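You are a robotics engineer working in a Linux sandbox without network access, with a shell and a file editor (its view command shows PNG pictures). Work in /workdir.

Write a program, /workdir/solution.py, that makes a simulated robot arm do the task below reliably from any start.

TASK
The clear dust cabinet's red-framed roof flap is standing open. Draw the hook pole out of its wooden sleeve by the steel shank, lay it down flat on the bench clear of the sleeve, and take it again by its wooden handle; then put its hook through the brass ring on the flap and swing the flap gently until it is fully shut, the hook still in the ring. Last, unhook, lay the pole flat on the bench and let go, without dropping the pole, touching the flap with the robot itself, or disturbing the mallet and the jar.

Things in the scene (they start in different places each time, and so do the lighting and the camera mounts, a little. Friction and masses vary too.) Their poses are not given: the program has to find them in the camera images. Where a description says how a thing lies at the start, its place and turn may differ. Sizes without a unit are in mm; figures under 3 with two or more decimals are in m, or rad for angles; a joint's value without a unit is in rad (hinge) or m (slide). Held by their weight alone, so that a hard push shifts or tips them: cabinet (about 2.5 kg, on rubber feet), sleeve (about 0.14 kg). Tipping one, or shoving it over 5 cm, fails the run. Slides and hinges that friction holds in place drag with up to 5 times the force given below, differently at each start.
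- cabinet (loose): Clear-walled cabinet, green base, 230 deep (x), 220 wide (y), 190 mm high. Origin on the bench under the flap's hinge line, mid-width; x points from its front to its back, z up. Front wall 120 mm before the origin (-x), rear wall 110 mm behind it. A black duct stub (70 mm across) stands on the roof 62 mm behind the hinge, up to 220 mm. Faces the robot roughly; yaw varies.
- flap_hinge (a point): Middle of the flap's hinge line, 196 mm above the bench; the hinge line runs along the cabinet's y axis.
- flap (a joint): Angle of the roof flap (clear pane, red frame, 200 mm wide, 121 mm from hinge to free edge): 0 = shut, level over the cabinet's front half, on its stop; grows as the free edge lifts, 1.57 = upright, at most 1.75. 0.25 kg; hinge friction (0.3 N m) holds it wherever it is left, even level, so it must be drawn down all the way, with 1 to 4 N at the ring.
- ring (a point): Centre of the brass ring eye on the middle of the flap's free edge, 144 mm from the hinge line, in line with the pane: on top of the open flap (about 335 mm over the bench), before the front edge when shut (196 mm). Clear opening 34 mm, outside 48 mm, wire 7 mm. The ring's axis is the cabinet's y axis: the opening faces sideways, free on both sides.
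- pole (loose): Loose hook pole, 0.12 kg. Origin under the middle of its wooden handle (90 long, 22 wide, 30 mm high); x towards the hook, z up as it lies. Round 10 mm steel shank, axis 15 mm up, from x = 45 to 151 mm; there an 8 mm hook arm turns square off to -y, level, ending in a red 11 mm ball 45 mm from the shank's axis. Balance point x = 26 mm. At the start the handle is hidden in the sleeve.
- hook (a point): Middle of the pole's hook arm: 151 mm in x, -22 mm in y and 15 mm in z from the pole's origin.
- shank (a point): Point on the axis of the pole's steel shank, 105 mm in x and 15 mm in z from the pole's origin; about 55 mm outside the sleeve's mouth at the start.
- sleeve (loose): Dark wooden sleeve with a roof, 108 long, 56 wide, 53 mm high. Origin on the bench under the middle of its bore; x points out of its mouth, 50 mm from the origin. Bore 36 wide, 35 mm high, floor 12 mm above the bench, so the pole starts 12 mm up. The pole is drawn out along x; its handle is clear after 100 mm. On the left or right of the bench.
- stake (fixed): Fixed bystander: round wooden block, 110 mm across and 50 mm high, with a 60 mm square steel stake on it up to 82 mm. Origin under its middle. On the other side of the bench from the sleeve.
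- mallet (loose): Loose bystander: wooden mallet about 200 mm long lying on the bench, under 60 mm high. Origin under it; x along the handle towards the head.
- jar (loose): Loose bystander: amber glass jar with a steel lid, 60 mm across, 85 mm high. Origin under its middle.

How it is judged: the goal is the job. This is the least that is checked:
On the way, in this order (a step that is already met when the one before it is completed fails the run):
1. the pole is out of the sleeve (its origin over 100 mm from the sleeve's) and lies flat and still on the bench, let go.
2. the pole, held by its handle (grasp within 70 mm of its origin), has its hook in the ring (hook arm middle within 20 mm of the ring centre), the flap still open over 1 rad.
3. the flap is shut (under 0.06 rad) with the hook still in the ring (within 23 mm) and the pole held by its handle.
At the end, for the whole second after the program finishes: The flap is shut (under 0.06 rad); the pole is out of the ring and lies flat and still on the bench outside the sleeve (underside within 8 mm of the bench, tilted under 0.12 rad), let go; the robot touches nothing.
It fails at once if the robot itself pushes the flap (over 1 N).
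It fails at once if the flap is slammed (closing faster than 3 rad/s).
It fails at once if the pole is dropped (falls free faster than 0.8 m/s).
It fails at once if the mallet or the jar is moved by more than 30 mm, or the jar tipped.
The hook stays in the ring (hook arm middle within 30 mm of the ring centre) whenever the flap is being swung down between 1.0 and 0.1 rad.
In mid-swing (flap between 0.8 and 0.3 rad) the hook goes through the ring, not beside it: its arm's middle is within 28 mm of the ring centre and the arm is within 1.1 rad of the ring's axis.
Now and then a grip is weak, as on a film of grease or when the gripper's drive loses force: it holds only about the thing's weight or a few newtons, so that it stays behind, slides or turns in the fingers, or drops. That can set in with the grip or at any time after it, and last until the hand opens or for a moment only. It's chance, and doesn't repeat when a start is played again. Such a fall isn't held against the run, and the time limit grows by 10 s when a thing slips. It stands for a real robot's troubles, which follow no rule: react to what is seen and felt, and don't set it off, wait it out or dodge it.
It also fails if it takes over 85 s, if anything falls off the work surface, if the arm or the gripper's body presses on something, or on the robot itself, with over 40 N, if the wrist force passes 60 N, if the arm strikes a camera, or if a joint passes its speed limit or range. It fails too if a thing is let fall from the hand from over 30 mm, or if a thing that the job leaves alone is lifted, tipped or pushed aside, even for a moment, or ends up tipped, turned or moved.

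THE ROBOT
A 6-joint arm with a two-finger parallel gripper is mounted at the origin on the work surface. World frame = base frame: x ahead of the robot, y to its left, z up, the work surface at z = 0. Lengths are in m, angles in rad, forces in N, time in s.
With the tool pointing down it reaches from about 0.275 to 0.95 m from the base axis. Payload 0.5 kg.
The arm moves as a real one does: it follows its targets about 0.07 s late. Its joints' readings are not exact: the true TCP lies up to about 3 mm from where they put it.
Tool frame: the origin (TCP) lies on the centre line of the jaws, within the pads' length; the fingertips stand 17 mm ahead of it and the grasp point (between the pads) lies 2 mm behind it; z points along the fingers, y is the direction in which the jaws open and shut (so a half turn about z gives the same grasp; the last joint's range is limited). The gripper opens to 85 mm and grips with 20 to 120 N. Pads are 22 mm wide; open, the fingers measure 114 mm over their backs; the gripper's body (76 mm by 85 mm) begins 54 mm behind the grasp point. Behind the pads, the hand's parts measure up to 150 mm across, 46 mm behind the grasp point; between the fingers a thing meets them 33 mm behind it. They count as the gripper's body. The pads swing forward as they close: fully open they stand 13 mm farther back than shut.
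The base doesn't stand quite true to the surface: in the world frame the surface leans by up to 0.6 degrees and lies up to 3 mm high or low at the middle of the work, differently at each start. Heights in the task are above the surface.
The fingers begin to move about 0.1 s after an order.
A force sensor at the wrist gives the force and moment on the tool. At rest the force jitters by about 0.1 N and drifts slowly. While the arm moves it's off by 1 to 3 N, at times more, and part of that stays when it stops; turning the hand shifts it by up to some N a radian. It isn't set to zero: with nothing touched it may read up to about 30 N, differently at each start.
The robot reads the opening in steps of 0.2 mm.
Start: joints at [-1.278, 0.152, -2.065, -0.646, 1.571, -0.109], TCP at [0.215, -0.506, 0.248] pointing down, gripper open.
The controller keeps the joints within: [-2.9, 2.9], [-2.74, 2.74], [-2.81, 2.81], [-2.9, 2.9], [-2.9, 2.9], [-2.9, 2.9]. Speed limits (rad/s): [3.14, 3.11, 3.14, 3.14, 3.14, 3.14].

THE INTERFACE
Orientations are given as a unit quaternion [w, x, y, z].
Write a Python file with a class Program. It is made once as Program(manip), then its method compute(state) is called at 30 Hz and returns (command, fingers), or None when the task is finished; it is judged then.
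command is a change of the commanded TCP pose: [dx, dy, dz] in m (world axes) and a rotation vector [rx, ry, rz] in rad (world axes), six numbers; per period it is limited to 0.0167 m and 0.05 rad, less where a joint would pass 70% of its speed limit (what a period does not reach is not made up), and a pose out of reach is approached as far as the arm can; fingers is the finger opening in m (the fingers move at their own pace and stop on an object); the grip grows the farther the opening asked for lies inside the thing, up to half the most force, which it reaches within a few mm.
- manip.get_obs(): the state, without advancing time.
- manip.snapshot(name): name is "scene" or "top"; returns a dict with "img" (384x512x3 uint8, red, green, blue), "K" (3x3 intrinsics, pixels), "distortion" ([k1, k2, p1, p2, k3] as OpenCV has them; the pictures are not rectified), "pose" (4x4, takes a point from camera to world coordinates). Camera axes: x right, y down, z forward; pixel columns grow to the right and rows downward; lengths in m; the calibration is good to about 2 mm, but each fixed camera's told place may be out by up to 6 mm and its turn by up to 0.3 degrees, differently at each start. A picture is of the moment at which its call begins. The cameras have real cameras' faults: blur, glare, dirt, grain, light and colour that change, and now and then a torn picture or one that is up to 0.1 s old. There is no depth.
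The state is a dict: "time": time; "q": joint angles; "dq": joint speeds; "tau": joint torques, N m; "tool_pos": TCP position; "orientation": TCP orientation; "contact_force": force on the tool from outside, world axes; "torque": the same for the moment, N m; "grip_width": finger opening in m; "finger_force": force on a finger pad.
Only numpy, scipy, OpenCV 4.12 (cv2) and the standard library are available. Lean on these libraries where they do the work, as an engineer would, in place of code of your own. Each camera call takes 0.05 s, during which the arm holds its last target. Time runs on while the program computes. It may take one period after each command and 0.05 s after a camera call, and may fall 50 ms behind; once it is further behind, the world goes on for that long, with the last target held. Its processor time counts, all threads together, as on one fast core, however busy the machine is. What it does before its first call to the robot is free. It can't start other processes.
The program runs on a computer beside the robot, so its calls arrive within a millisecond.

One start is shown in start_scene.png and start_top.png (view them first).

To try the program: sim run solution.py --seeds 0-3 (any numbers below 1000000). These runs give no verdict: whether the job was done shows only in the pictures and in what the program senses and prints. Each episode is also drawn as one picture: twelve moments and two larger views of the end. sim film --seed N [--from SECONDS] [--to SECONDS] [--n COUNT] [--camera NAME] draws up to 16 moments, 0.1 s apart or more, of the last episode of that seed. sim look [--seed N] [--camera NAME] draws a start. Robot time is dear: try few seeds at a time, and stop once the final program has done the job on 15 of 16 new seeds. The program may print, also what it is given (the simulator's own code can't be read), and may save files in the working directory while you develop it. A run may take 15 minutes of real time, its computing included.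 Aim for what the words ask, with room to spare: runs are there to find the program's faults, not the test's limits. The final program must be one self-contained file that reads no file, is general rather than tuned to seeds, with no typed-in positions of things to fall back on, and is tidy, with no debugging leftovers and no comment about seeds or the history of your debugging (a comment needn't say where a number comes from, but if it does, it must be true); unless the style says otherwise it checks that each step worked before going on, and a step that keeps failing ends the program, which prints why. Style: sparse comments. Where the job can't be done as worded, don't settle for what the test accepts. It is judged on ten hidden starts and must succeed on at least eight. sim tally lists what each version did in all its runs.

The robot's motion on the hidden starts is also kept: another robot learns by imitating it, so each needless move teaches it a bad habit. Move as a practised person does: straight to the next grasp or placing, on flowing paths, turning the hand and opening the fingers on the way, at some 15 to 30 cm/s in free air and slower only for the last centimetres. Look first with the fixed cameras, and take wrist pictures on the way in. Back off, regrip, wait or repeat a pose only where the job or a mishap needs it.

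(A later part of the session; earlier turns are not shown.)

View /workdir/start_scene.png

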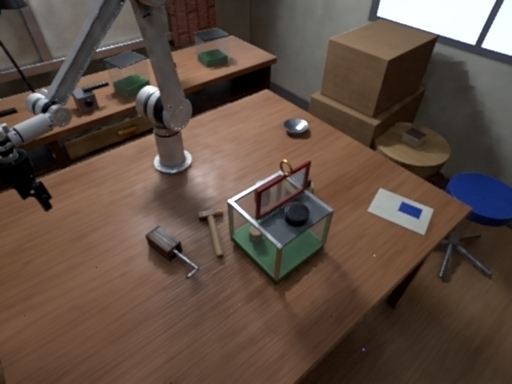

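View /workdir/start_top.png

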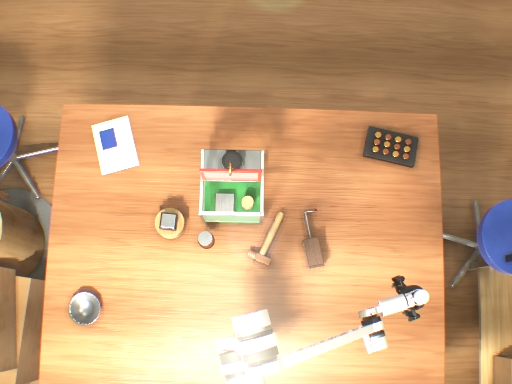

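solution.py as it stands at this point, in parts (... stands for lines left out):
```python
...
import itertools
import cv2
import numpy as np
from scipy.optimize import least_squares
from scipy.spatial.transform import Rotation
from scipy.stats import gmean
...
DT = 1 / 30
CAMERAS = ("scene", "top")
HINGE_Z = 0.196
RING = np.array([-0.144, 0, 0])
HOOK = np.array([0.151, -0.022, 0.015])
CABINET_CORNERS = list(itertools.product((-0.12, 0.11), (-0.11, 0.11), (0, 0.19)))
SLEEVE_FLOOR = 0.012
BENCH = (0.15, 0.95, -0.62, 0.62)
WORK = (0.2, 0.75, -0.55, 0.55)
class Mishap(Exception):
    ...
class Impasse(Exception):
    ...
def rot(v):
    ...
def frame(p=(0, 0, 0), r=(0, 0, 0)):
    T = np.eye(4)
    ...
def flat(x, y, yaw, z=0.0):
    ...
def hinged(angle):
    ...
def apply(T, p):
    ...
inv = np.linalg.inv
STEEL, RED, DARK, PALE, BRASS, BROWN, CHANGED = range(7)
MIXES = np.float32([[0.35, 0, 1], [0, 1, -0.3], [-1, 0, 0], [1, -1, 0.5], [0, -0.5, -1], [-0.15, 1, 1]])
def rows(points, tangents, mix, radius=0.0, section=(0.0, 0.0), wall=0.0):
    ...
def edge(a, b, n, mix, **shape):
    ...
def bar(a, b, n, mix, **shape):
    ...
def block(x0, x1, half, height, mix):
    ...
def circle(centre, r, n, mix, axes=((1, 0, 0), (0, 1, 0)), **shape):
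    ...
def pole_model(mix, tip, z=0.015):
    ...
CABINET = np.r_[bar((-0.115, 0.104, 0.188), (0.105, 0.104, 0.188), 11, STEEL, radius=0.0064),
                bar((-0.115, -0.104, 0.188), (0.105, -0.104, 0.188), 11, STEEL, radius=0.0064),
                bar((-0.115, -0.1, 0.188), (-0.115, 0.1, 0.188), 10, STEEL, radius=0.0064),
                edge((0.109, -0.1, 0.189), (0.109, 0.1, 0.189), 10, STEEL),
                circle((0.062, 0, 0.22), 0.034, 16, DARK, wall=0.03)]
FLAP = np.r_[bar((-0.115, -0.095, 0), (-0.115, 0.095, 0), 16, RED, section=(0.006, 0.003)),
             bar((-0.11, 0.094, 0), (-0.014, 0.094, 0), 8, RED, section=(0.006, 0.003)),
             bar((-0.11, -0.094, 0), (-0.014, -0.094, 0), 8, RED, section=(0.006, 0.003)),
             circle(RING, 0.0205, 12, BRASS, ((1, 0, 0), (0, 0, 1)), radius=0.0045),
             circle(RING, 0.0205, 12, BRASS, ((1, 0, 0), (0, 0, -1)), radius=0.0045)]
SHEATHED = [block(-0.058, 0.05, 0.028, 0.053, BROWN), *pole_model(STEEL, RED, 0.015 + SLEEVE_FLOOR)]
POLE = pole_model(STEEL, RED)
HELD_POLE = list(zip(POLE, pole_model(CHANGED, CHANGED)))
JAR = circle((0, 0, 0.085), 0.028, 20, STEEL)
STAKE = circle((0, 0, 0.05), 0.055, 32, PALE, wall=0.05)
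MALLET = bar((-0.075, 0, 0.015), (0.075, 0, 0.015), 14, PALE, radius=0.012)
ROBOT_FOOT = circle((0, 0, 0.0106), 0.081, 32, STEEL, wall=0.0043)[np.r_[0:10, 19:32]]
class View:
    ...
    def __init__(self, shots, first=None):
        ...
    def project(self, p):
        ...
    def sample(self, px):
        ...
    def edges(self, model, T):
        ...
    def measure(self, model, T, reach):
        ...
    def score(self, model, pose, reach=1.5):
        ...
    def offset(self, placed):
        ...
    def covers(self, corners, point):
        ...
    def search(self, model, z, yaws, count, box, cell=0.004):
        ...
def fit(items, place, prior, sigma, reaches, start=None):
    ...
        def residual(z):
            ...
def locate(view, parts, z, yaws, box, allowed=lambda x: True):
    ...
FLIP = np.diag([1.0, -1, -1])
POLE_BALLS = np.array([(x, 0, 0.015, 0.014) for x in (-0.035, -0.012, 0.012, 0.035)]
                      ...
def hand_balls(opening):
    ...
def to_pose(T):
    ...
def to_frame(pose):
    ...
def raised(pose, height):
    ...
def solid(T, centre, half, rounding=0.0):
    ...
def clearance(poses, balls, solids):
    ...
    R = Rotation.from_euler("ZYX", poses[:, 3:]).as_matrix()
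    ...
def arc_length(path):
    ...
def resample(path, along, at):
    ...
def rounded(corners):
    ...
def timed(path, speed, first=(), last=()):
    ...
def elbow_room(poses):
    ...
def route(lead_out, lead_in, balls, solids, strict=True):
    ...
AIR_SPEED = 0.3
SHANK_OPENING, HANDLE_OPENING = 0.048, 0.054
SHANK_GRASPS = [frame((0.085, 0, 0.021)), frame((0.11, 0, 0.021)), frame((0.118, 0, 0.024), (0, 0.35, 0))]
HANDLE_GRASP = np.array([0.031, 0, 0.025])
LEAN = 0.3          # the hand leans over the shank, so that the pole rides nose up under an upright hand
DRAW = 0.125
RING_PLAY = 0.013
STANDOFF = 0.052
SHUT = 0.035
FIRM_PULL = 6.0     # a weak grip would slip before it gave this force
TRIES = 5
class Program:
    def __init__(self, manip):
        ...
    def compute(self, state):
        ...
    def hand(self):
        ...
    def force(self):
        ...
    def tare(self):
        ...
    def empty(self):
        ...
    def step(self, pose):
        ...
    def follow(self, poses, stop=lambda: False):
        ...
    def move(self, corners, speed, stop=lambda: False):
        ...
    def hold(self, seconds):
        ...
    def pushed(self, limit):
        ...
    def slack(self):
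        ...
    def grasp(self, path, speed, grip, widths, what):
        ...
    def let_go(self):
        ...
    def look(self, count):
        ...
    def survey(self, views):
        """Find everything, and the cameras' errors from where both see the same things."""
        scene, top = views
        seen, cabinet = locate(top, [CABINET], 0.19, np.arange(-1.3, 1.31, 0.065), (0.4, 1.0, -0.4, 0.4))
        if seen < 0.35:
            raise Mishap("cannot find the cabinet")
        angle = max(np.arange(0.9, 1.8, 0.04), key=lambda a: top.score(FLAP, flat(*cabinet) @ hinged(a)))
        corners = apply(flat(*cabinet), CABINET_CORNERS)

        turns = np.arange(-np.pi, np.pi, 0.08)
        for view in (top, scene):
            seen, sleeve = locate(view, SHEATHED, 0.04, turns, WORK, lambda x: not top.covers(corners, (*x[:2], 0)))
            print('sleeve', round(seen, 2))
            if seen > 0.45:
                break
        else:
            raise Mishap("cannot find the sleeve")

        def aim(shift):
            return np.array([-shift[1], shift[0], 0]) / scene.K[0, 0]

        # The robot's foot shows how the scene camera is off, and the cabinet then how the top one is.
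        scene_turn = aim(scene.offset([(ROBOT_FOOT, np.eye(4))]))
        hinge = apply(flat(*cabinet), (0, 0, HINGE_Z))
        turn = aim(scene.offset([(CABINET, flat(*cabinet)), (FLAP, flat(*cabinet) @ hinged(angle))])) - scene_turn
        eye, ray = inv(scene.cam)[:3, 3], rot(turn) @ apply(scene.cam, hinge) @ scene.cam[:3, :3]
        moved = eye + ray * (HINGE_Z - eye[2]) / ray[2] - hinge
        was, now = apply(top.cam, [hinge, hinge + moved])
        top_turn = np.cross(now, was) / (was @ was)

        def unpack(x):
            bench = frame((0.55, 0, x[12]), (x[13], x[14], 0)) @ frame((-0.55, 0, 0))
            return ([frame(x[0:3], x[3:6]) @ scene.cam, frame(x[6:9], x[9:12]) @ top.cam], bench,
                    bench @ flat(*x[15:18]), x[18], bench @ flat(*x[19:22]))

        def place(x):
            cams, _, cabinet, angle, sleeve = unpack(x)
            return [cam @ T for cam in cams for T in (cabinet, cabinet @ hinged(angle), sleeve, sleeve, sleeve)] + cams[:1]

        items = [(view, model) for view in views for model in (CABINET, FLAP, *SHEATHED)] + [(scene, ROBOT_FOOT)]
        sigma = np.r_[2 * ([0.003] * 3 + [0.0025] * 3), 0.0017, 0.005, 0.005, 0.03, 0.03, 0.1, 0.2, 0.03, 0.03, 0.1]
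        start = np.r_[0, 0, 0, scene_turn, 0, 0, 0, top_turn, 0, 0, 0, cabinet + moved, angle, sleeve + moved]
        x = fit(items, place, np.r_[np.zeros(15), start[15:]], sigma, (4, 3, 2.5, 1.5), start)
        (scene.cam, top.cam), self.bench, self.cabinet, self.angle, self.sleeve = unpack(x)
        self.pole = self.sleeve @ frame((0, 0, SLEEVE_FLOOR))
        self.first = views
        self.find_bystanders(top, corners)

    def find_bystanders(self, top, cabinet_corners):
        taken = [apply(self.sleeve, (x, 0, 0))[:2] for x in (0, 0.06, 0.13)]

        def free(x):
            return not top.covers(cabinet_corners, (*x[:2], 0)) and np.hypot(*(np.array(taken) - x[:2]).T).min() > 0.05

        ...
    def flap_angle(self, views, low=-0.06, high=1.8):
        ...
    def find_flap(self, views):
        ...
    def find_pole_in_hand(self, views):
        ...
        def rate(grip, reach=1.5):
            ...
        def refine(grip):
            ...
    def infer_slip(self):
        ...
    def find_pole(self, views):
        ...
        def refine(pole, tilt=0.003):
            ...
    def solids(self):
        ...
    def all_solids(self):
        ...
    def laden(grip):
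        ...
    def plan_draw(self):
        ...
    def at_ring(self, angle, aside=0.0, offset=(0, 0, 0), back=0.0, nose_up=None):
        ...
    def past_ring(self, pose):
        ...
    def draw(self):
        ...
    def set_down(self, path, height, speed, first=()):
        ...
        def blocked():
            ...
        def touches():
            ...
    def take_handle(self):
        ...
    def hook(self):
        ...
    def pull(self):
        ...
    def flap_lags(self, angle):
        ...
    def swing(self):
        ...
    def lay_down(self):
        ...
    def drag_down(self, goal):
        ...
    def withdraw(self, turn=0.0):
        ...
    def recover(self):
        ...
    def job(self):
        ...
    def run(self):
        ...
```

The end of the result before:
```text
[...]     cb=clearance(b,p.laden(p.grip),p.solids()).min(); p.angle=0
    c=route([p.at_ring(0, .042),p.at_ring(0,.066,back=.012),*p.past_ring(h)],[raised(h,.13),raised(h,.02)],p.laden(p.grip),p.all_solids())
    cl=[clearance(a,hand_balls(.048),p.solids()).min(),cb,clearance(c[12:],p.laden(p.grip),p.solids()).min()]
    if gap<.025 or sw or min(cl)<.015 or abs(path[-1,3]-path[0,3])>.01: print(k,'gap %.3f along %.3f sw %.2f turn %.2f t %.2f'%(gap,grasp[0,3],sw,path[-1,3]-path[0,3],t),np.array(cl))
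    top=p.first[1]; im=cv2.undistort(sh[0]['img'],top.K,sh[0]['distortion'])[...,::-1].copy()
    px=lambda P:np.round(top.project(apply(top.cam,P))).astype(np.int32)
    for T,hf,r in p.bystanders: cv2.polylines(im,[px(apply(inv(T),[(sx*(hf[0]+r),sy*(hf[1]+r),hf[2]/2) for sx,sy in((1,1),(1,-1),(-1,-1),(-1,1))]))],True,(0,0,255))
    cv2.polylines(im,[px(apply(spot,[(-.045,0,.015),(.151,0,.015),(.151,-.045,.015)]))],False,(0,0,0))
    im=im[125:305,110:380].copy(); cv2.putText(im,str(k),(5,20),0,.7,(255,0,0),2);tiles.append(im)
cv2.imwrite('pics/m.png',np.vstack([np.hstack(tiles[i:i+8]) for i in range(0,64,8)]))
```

```bash
cd /workdir && sed -n 736,748p solution.py; cat t11.py; cat > t16.py <<'E'
from t11 import *
import pickle,os
if not os.path.exists('ps.pkl'):
    P={}
    for k in [i for i in range(56) if i!=10]:
        p=Program(None); quiet(p.survey,[View(dev.shots(k,n)) for n in('scene','top')])
        P[k]={a:getattr(p,a) for a in('bench','cabinet','angle','sleeve','pole','bystanders')}
    pickle.dump(P,open('ps.pkl','wb'))
P=pickle.load(open('ps.pkl','rb'))
for k,v in P.items():
    p=Program(None); vars(p).update(v)
    gap,grasp,path,spot,sw=p.plan_draw()
    G=frame(HANDLE_GRASP,(0,LEAN,0)); p.pose=h=to_pose(spot@G); p.grip=inv(G); p.angle=0
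    t=time.time()
    c=route([p.at_ring(0, .042),p.at_ring(0,.066,back=.012),*p.past_ring(h)],[raised(h,.13),raised(h,.02)],p.laden(p.grip),p.all_solids())
    t=time.time()-t
    g=clearance(c,p.laden(p.grip),p.solids()); s=arc_length(c)
    i=12+g[12:].min(1).argmin()
    print(k,'y %.2f L %.2f t %.2f'%(h[1],s[-1],t),'min %.3f at %.3f solid %d'%(g[i].min(),s[i],g[i].argmin()-len(p.bystanders)),np.round(g.min(1)[[0,6,12,18,24,30,40]]*1000))
E
export OMP_NUM_THREADS=1 OPENBLAS_NUM_THREADS=1; python t16.py
```

```text
                for pose in (to_pose(self.pole @ grasp) for grasp in grasps)]
        if max(gaps) < 0:
            raise Impasse("the pole lies where the hand cannot take it")
        grasp = grasps[np.argmax(gaps)]
        goal = to_pose(self.pole @ grasp)
        if np.linalg.norm((self.pose - goal)[:3]) < 0.1:
            path, speed = rounded([self.pose, raised((self.pose + goal) / 2, 0.02), goal]), 0.17
        else:
            path, speed = route([self.pose], [raised(goal, 0.11), goal], balls, solids), AIR_SPEED
        yield from self.grasp(path, speed, inv(grasp), (0.017, 0.026), "handle")

    def hook(self):
        wait = self.at_ring(self.angle, STANDOFF, back=0.035)
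from t8 import *
import io,contextlib,solution,dev,time,glob
def quiet(f,*a):
    with contextlib.redirect_stdout(io.StringIO()): return f(*a)
def scores(p): return np.array([v.score(m,T) for v in p.first for m,T in ((FLAP,p.cabinet@hinged(p.angle)),(CABINET,p.cabinet),(np.vstack(SHEATHED),p.sleeve))]+[p.first[0].score(ROBOT_FOOT,np.eye(4))])
if __name__=='__main__':
  for k in range(56):
    p=Program(None)
    try: quiet(p.survey,[View(dev.shots(k,n)) for n in('scene','top')])
    except Mishap: continue
    t=time.time();gap,g,path,spot,sw=p.plan_draw()
    print(k,scores(p).round(2),'%.3f %.2f %.2f t%.2f'%(gap,sw,path[-1,3]-path[0,3],time.time()-t),np.round(1000*(p.sleeve[:2,3]-pickle.load(open('data/sleeves.pkl','rb'))[k][:2]),1))
  for k in range(1,17):
    d=L(k);G=groups(d);p=Program(None)
    try: quiet(p.survey,[View(G[0][n][-(2 if k==7 else 3):]) for n in('scene','top')])
    except Mishap: continue
    print('log',k,scores(p).round(2),end=' ')
    if k==11: gap,g,path,spot,sw=p.plan_draw(); print(gap,sw,path[-1,3]-path[0,3]); continue
    V=views(p,G[-1]); p.pole=d['vars']['spot']; quiet(p.find_pole,V); print('pole',np.round(1000*(inv(d['vars']['spot'])@p.pole)[:3,3],1),'shut %.3f'%p.flap_angle(V))
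0 y 0.28 L 0.57 t 0.06 min 0.012 at 0.047 solid 2 [ 9. 18. 12. 20. 32. 44. 68.]
1 y -0.38 L 0.68 t 0.00 min 0.017 at 0.048 solid 3 [ 9. 22. 17. 26. 32. 31. 37.]
2 y 0.48 L 0.44 t 0.00 min 0.036 at 0.047 solid 2 [  9.  27.  36.  45.  55.  70. 105.]
3 y 0.19 L 0.33 t 0.02 min 0.017 at 0.106 solid 0 [ 9. 25. 26. 25. 20. 19. 46.]
4 y 0.23 L 0.43 t 0.03 min 0.014 at 0.158 solid 0 [ 9. 25. 28. 31. 32. 28. 14.]
5 y -0.26 L 0.73 t 0.07 min 0.017 at 0.047 solid 3 [ 9. 22. 17. 26. 32. 32. 27.]
6 y -0.32 L 0.43 t 0.00 min 0.017 at 0.047 solid 3 [ 9. 22. 17. 26. 36. 38. 44.]
7 y -0.41 L 0.63 t 0.01 min 0.017 at 0.047 solid 3 [ 9. 22. 17. 26. 32. 29. 36.]
8 y 0.34 L 0.54 t 0.04 min 0.007 at 0.051 solid 2 [ 9. 18.  7. 12. 20. 29. 47.]
9 y -0.31 L 0.50 t 0.01 min 0.017 at 0.047 solid 3 [ 9. 22. 17. 26. 34. 31. 37.]
11 y -0.26 L 0.77 t 0.07 min 0.017 at 0.047 solid 3 [ 9. 22. 17. 26. 33. 31. 25.]
12 y 0.22 L 0.33 t 0.00 min 0.014 at 0.102 solid 0 [ 9. 23. 21. 18. 15. 18. 47.]
13 y 0.23 L 0.33 t 0.01 min 0.012 at 0.098 solid 0 [ 9. 25. 25. 22. 13. 21. 54.]
14 y -0.18 L 0.66 t 0.07 min 0.017 at 0.048 solid 3 [ 9. 22. 17. 26. 32. 27. 25.]
15 y 0.26 L 0.22 t 0.00 min 0.034 at 0.047 solid 2 [ 9. 27. 34. 40. 47. 54. 60.]
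16 y -0.29 L 0.53 t 0.01 min 0.017 at 0.047 solid 3 [ 9. 22. 17. 26. 33. 32. 35.]
17 y -0.23 L 0.58 t 0.04 min 0.017 at 0.047 solid 3 [ 9. 22. 17. 27. 38. 44. 48.]
18 y -0.37 L 0.77 t 0.00 min 0.017 at 0.048 solid 3 [ 9. 22. 17. 26. 32. 30. 33.]
19 y -0.23 L 0.48 t 0.01 min 0.017 at 0.047 solid 3 [ 9. 22. 17. 27. 35. 34. 41.]
20 y -0.42 L 0.65 t 0.04 min 0.017 at 0.047 solid 3 [ 9. 22. 17. 27. 44. 58. 70.]
21 y 0.26 L 0.36 t 0.02 min 0.009 at 0.055 solid 2 [ 9. 20. 10. 14. 22. 23. 25.]
22 y -0.21 L 0.66 t 0.07 min 0.017 at 0.047 solid 3 [ 9. 22. 17. 26. 33. 31. 25.]
23 y -0.36 L 0.66 t 0.02 min 0.017 at 0.047 solid 3 [ 9. 22. 17. 26. 35. 37. 40.]
24 y 0.30 L 0.38 t 0.02 min 0.011 at 0.098 solid 2 [ 9. 23. 20. 16. 11. 11. 28.]
25 y 0.38 L 0.61 t 0.05 min 0.014 at 0.055 solid 2 [ 9. 22. 14. 17. 24. 25. 28.]
26 y -0.34 L 0.72 t 0.07 min 0.015 at 0.159 solid 3 [ 9. 22. 17. 26. 32. 27. 15.]
27 y -0.37 L 0.63 t 0.02 min 0.017 at 0.047 solid 3 [ 9. 22. 17. 27. 36. 36. 36.]
28 y 0.27 L 0.34 t 0.01 min 0.019 at 0.091 solid 0 [ 9. 24. 23. 22. 19. 31. 56.]
29 y 0.32 L 0.51 t 0.03 min 0.012 at 0.131 solid 0 [ 9. 24. 22. 19. 18. 13. 18.]
30 y 0.25 L 0.24 t 0.00 min 0.022 at 0.089 solid 0 [ 9. 24. 24. 23. 22. 24. 36.]
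31 y -0.23 L 0.62 t 0.05 min 0.017 at 0.047 solid 3 [ 9. 22. 17. 26. 32. 28. 25.]
32 y 0.35 L 0.37 t 0.02 min 0.009 at 0.118 solid 0 [ 9. 24. 22. 20. 14.  9. 31.]
33 y 0.34 L 0.41 t 0.03 min 0.011 at 0.059 solid 2 [ 9. 20. 13. 13. 23. 32. 44.]
34 y -0.30 L 0.63 t 0.04 min 0.017 at 0.047 solid 3 [ 9. 22. 17. 26. 36. 38. 38.]
35 y -0.37 L 0.53 t 0.02 min 0.017 at 0.047 solid 3 [ 9. 22. 17. 27. 42. 46. 40.]
36 y -0.27 L 0.63 t 0.04 min 0.017 at 0.047 solid 3 [ 9. 22. 17. 27. 35. 32. 23.]
37 y 0.24 L 0.64 t 0.09 min 0.005 at 0.051 solid 2 [ 9. 16.  5. 12. 18. 25. 43.]
38 y -0.45 L 0.54 t 0.00 min 0.017 at 0.047 solid 3 [ 9. 22. 17. 26. 33. 31. 39.]
39 y -0.32 L 0.66 t 0.00 min 0.017 at 0.047 solid 3 [ 9. 22. 17. 26. 31. 29. 34.]
40 y -0.23 L 0.56 t 0.02 min 0.017 at 0.047 solid 3 [ 9. 22. 17. 26. 35. 37. 36.]
41 y -0.34 L 0.72 t 0.03 min 0.017 at 0.048 solid 3 [ 9. 22. 17. 26. 35. 37. 37.]
42 y -0.41 L 0.60 t 0.00 min 0.017 at 0.047 solid 3 [ 9. 22. 17. 26. 37. 42. 57.]
43 y -0.32 L 0.55 t 0.01 min 0.017 at 0.047 solid 3 [ 9. 22. 17. 26. 33. 32. 39.]
44 y 0.38 L 0.67 t 0.02 min 0.014 at 0.059 solid 2 [ 9. 22. 15. 16. 23. 26. 32.]
45 y 0.25 L 0.48 t 0.02 min 0.007 at 0.091 solid 2 [ 9. 22. 17. 10.  7. 16. 42.]
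46 y 0.27 L 0.49 t 0.01 min 0.012 at 0.103 solid 0 [ 9. 22. 20. 17. 14. 17. 45.]
47 y -0.35 L 0.81 t 0.04 min 0.017 at 0.048 solid 3 [ 9. 22. 17. 26. 33. 33. 33.]
48 y 0.46 L 0.49 t 0.00 min 0.019 at 0.075 solid 2 [ 9. 23. 22. 19. 23. 42. 85.]
49 y 0.32 L 0.28 t 0.00 min 0.025 at 0.047 solid 2 [ 9. 24. 25. 26. 27. 27. 45.]
50 y -0.26 L 0.63 t 0.01 min 0.017 at 0.048 solid 3 [ 9. 22. 17. 27. 35. 34. 39.]
51 y 0.29 L 0.44 t 0.02 min 0.008 at 0.087 solid 2 [ 9. 22. 16. 10.  9. 12. 27.]
52 y 0.26 L 0.46 t 0.02 min 0.008 at 0.119 solid 0 [ 9. 25. 26. 26. 18.  8. 29.]
53 y 0.48 L 0.51 t 0.00 min 0.030 at 0.047 solid 2 [ 9. 25. 30. 34. 40. 55. 75.]
54 y 0.35 L 0.42 t 0.00 min 0.030 at 0.047 solid 2 [ 9. 25. 30. 34. 41. 52. 66.]
55 y 0.33 L 0.33 t 0.01 min 0.010 at 0.107 solid 0 [ 9. 24. 23. 21. 14. 14. 49.]
```

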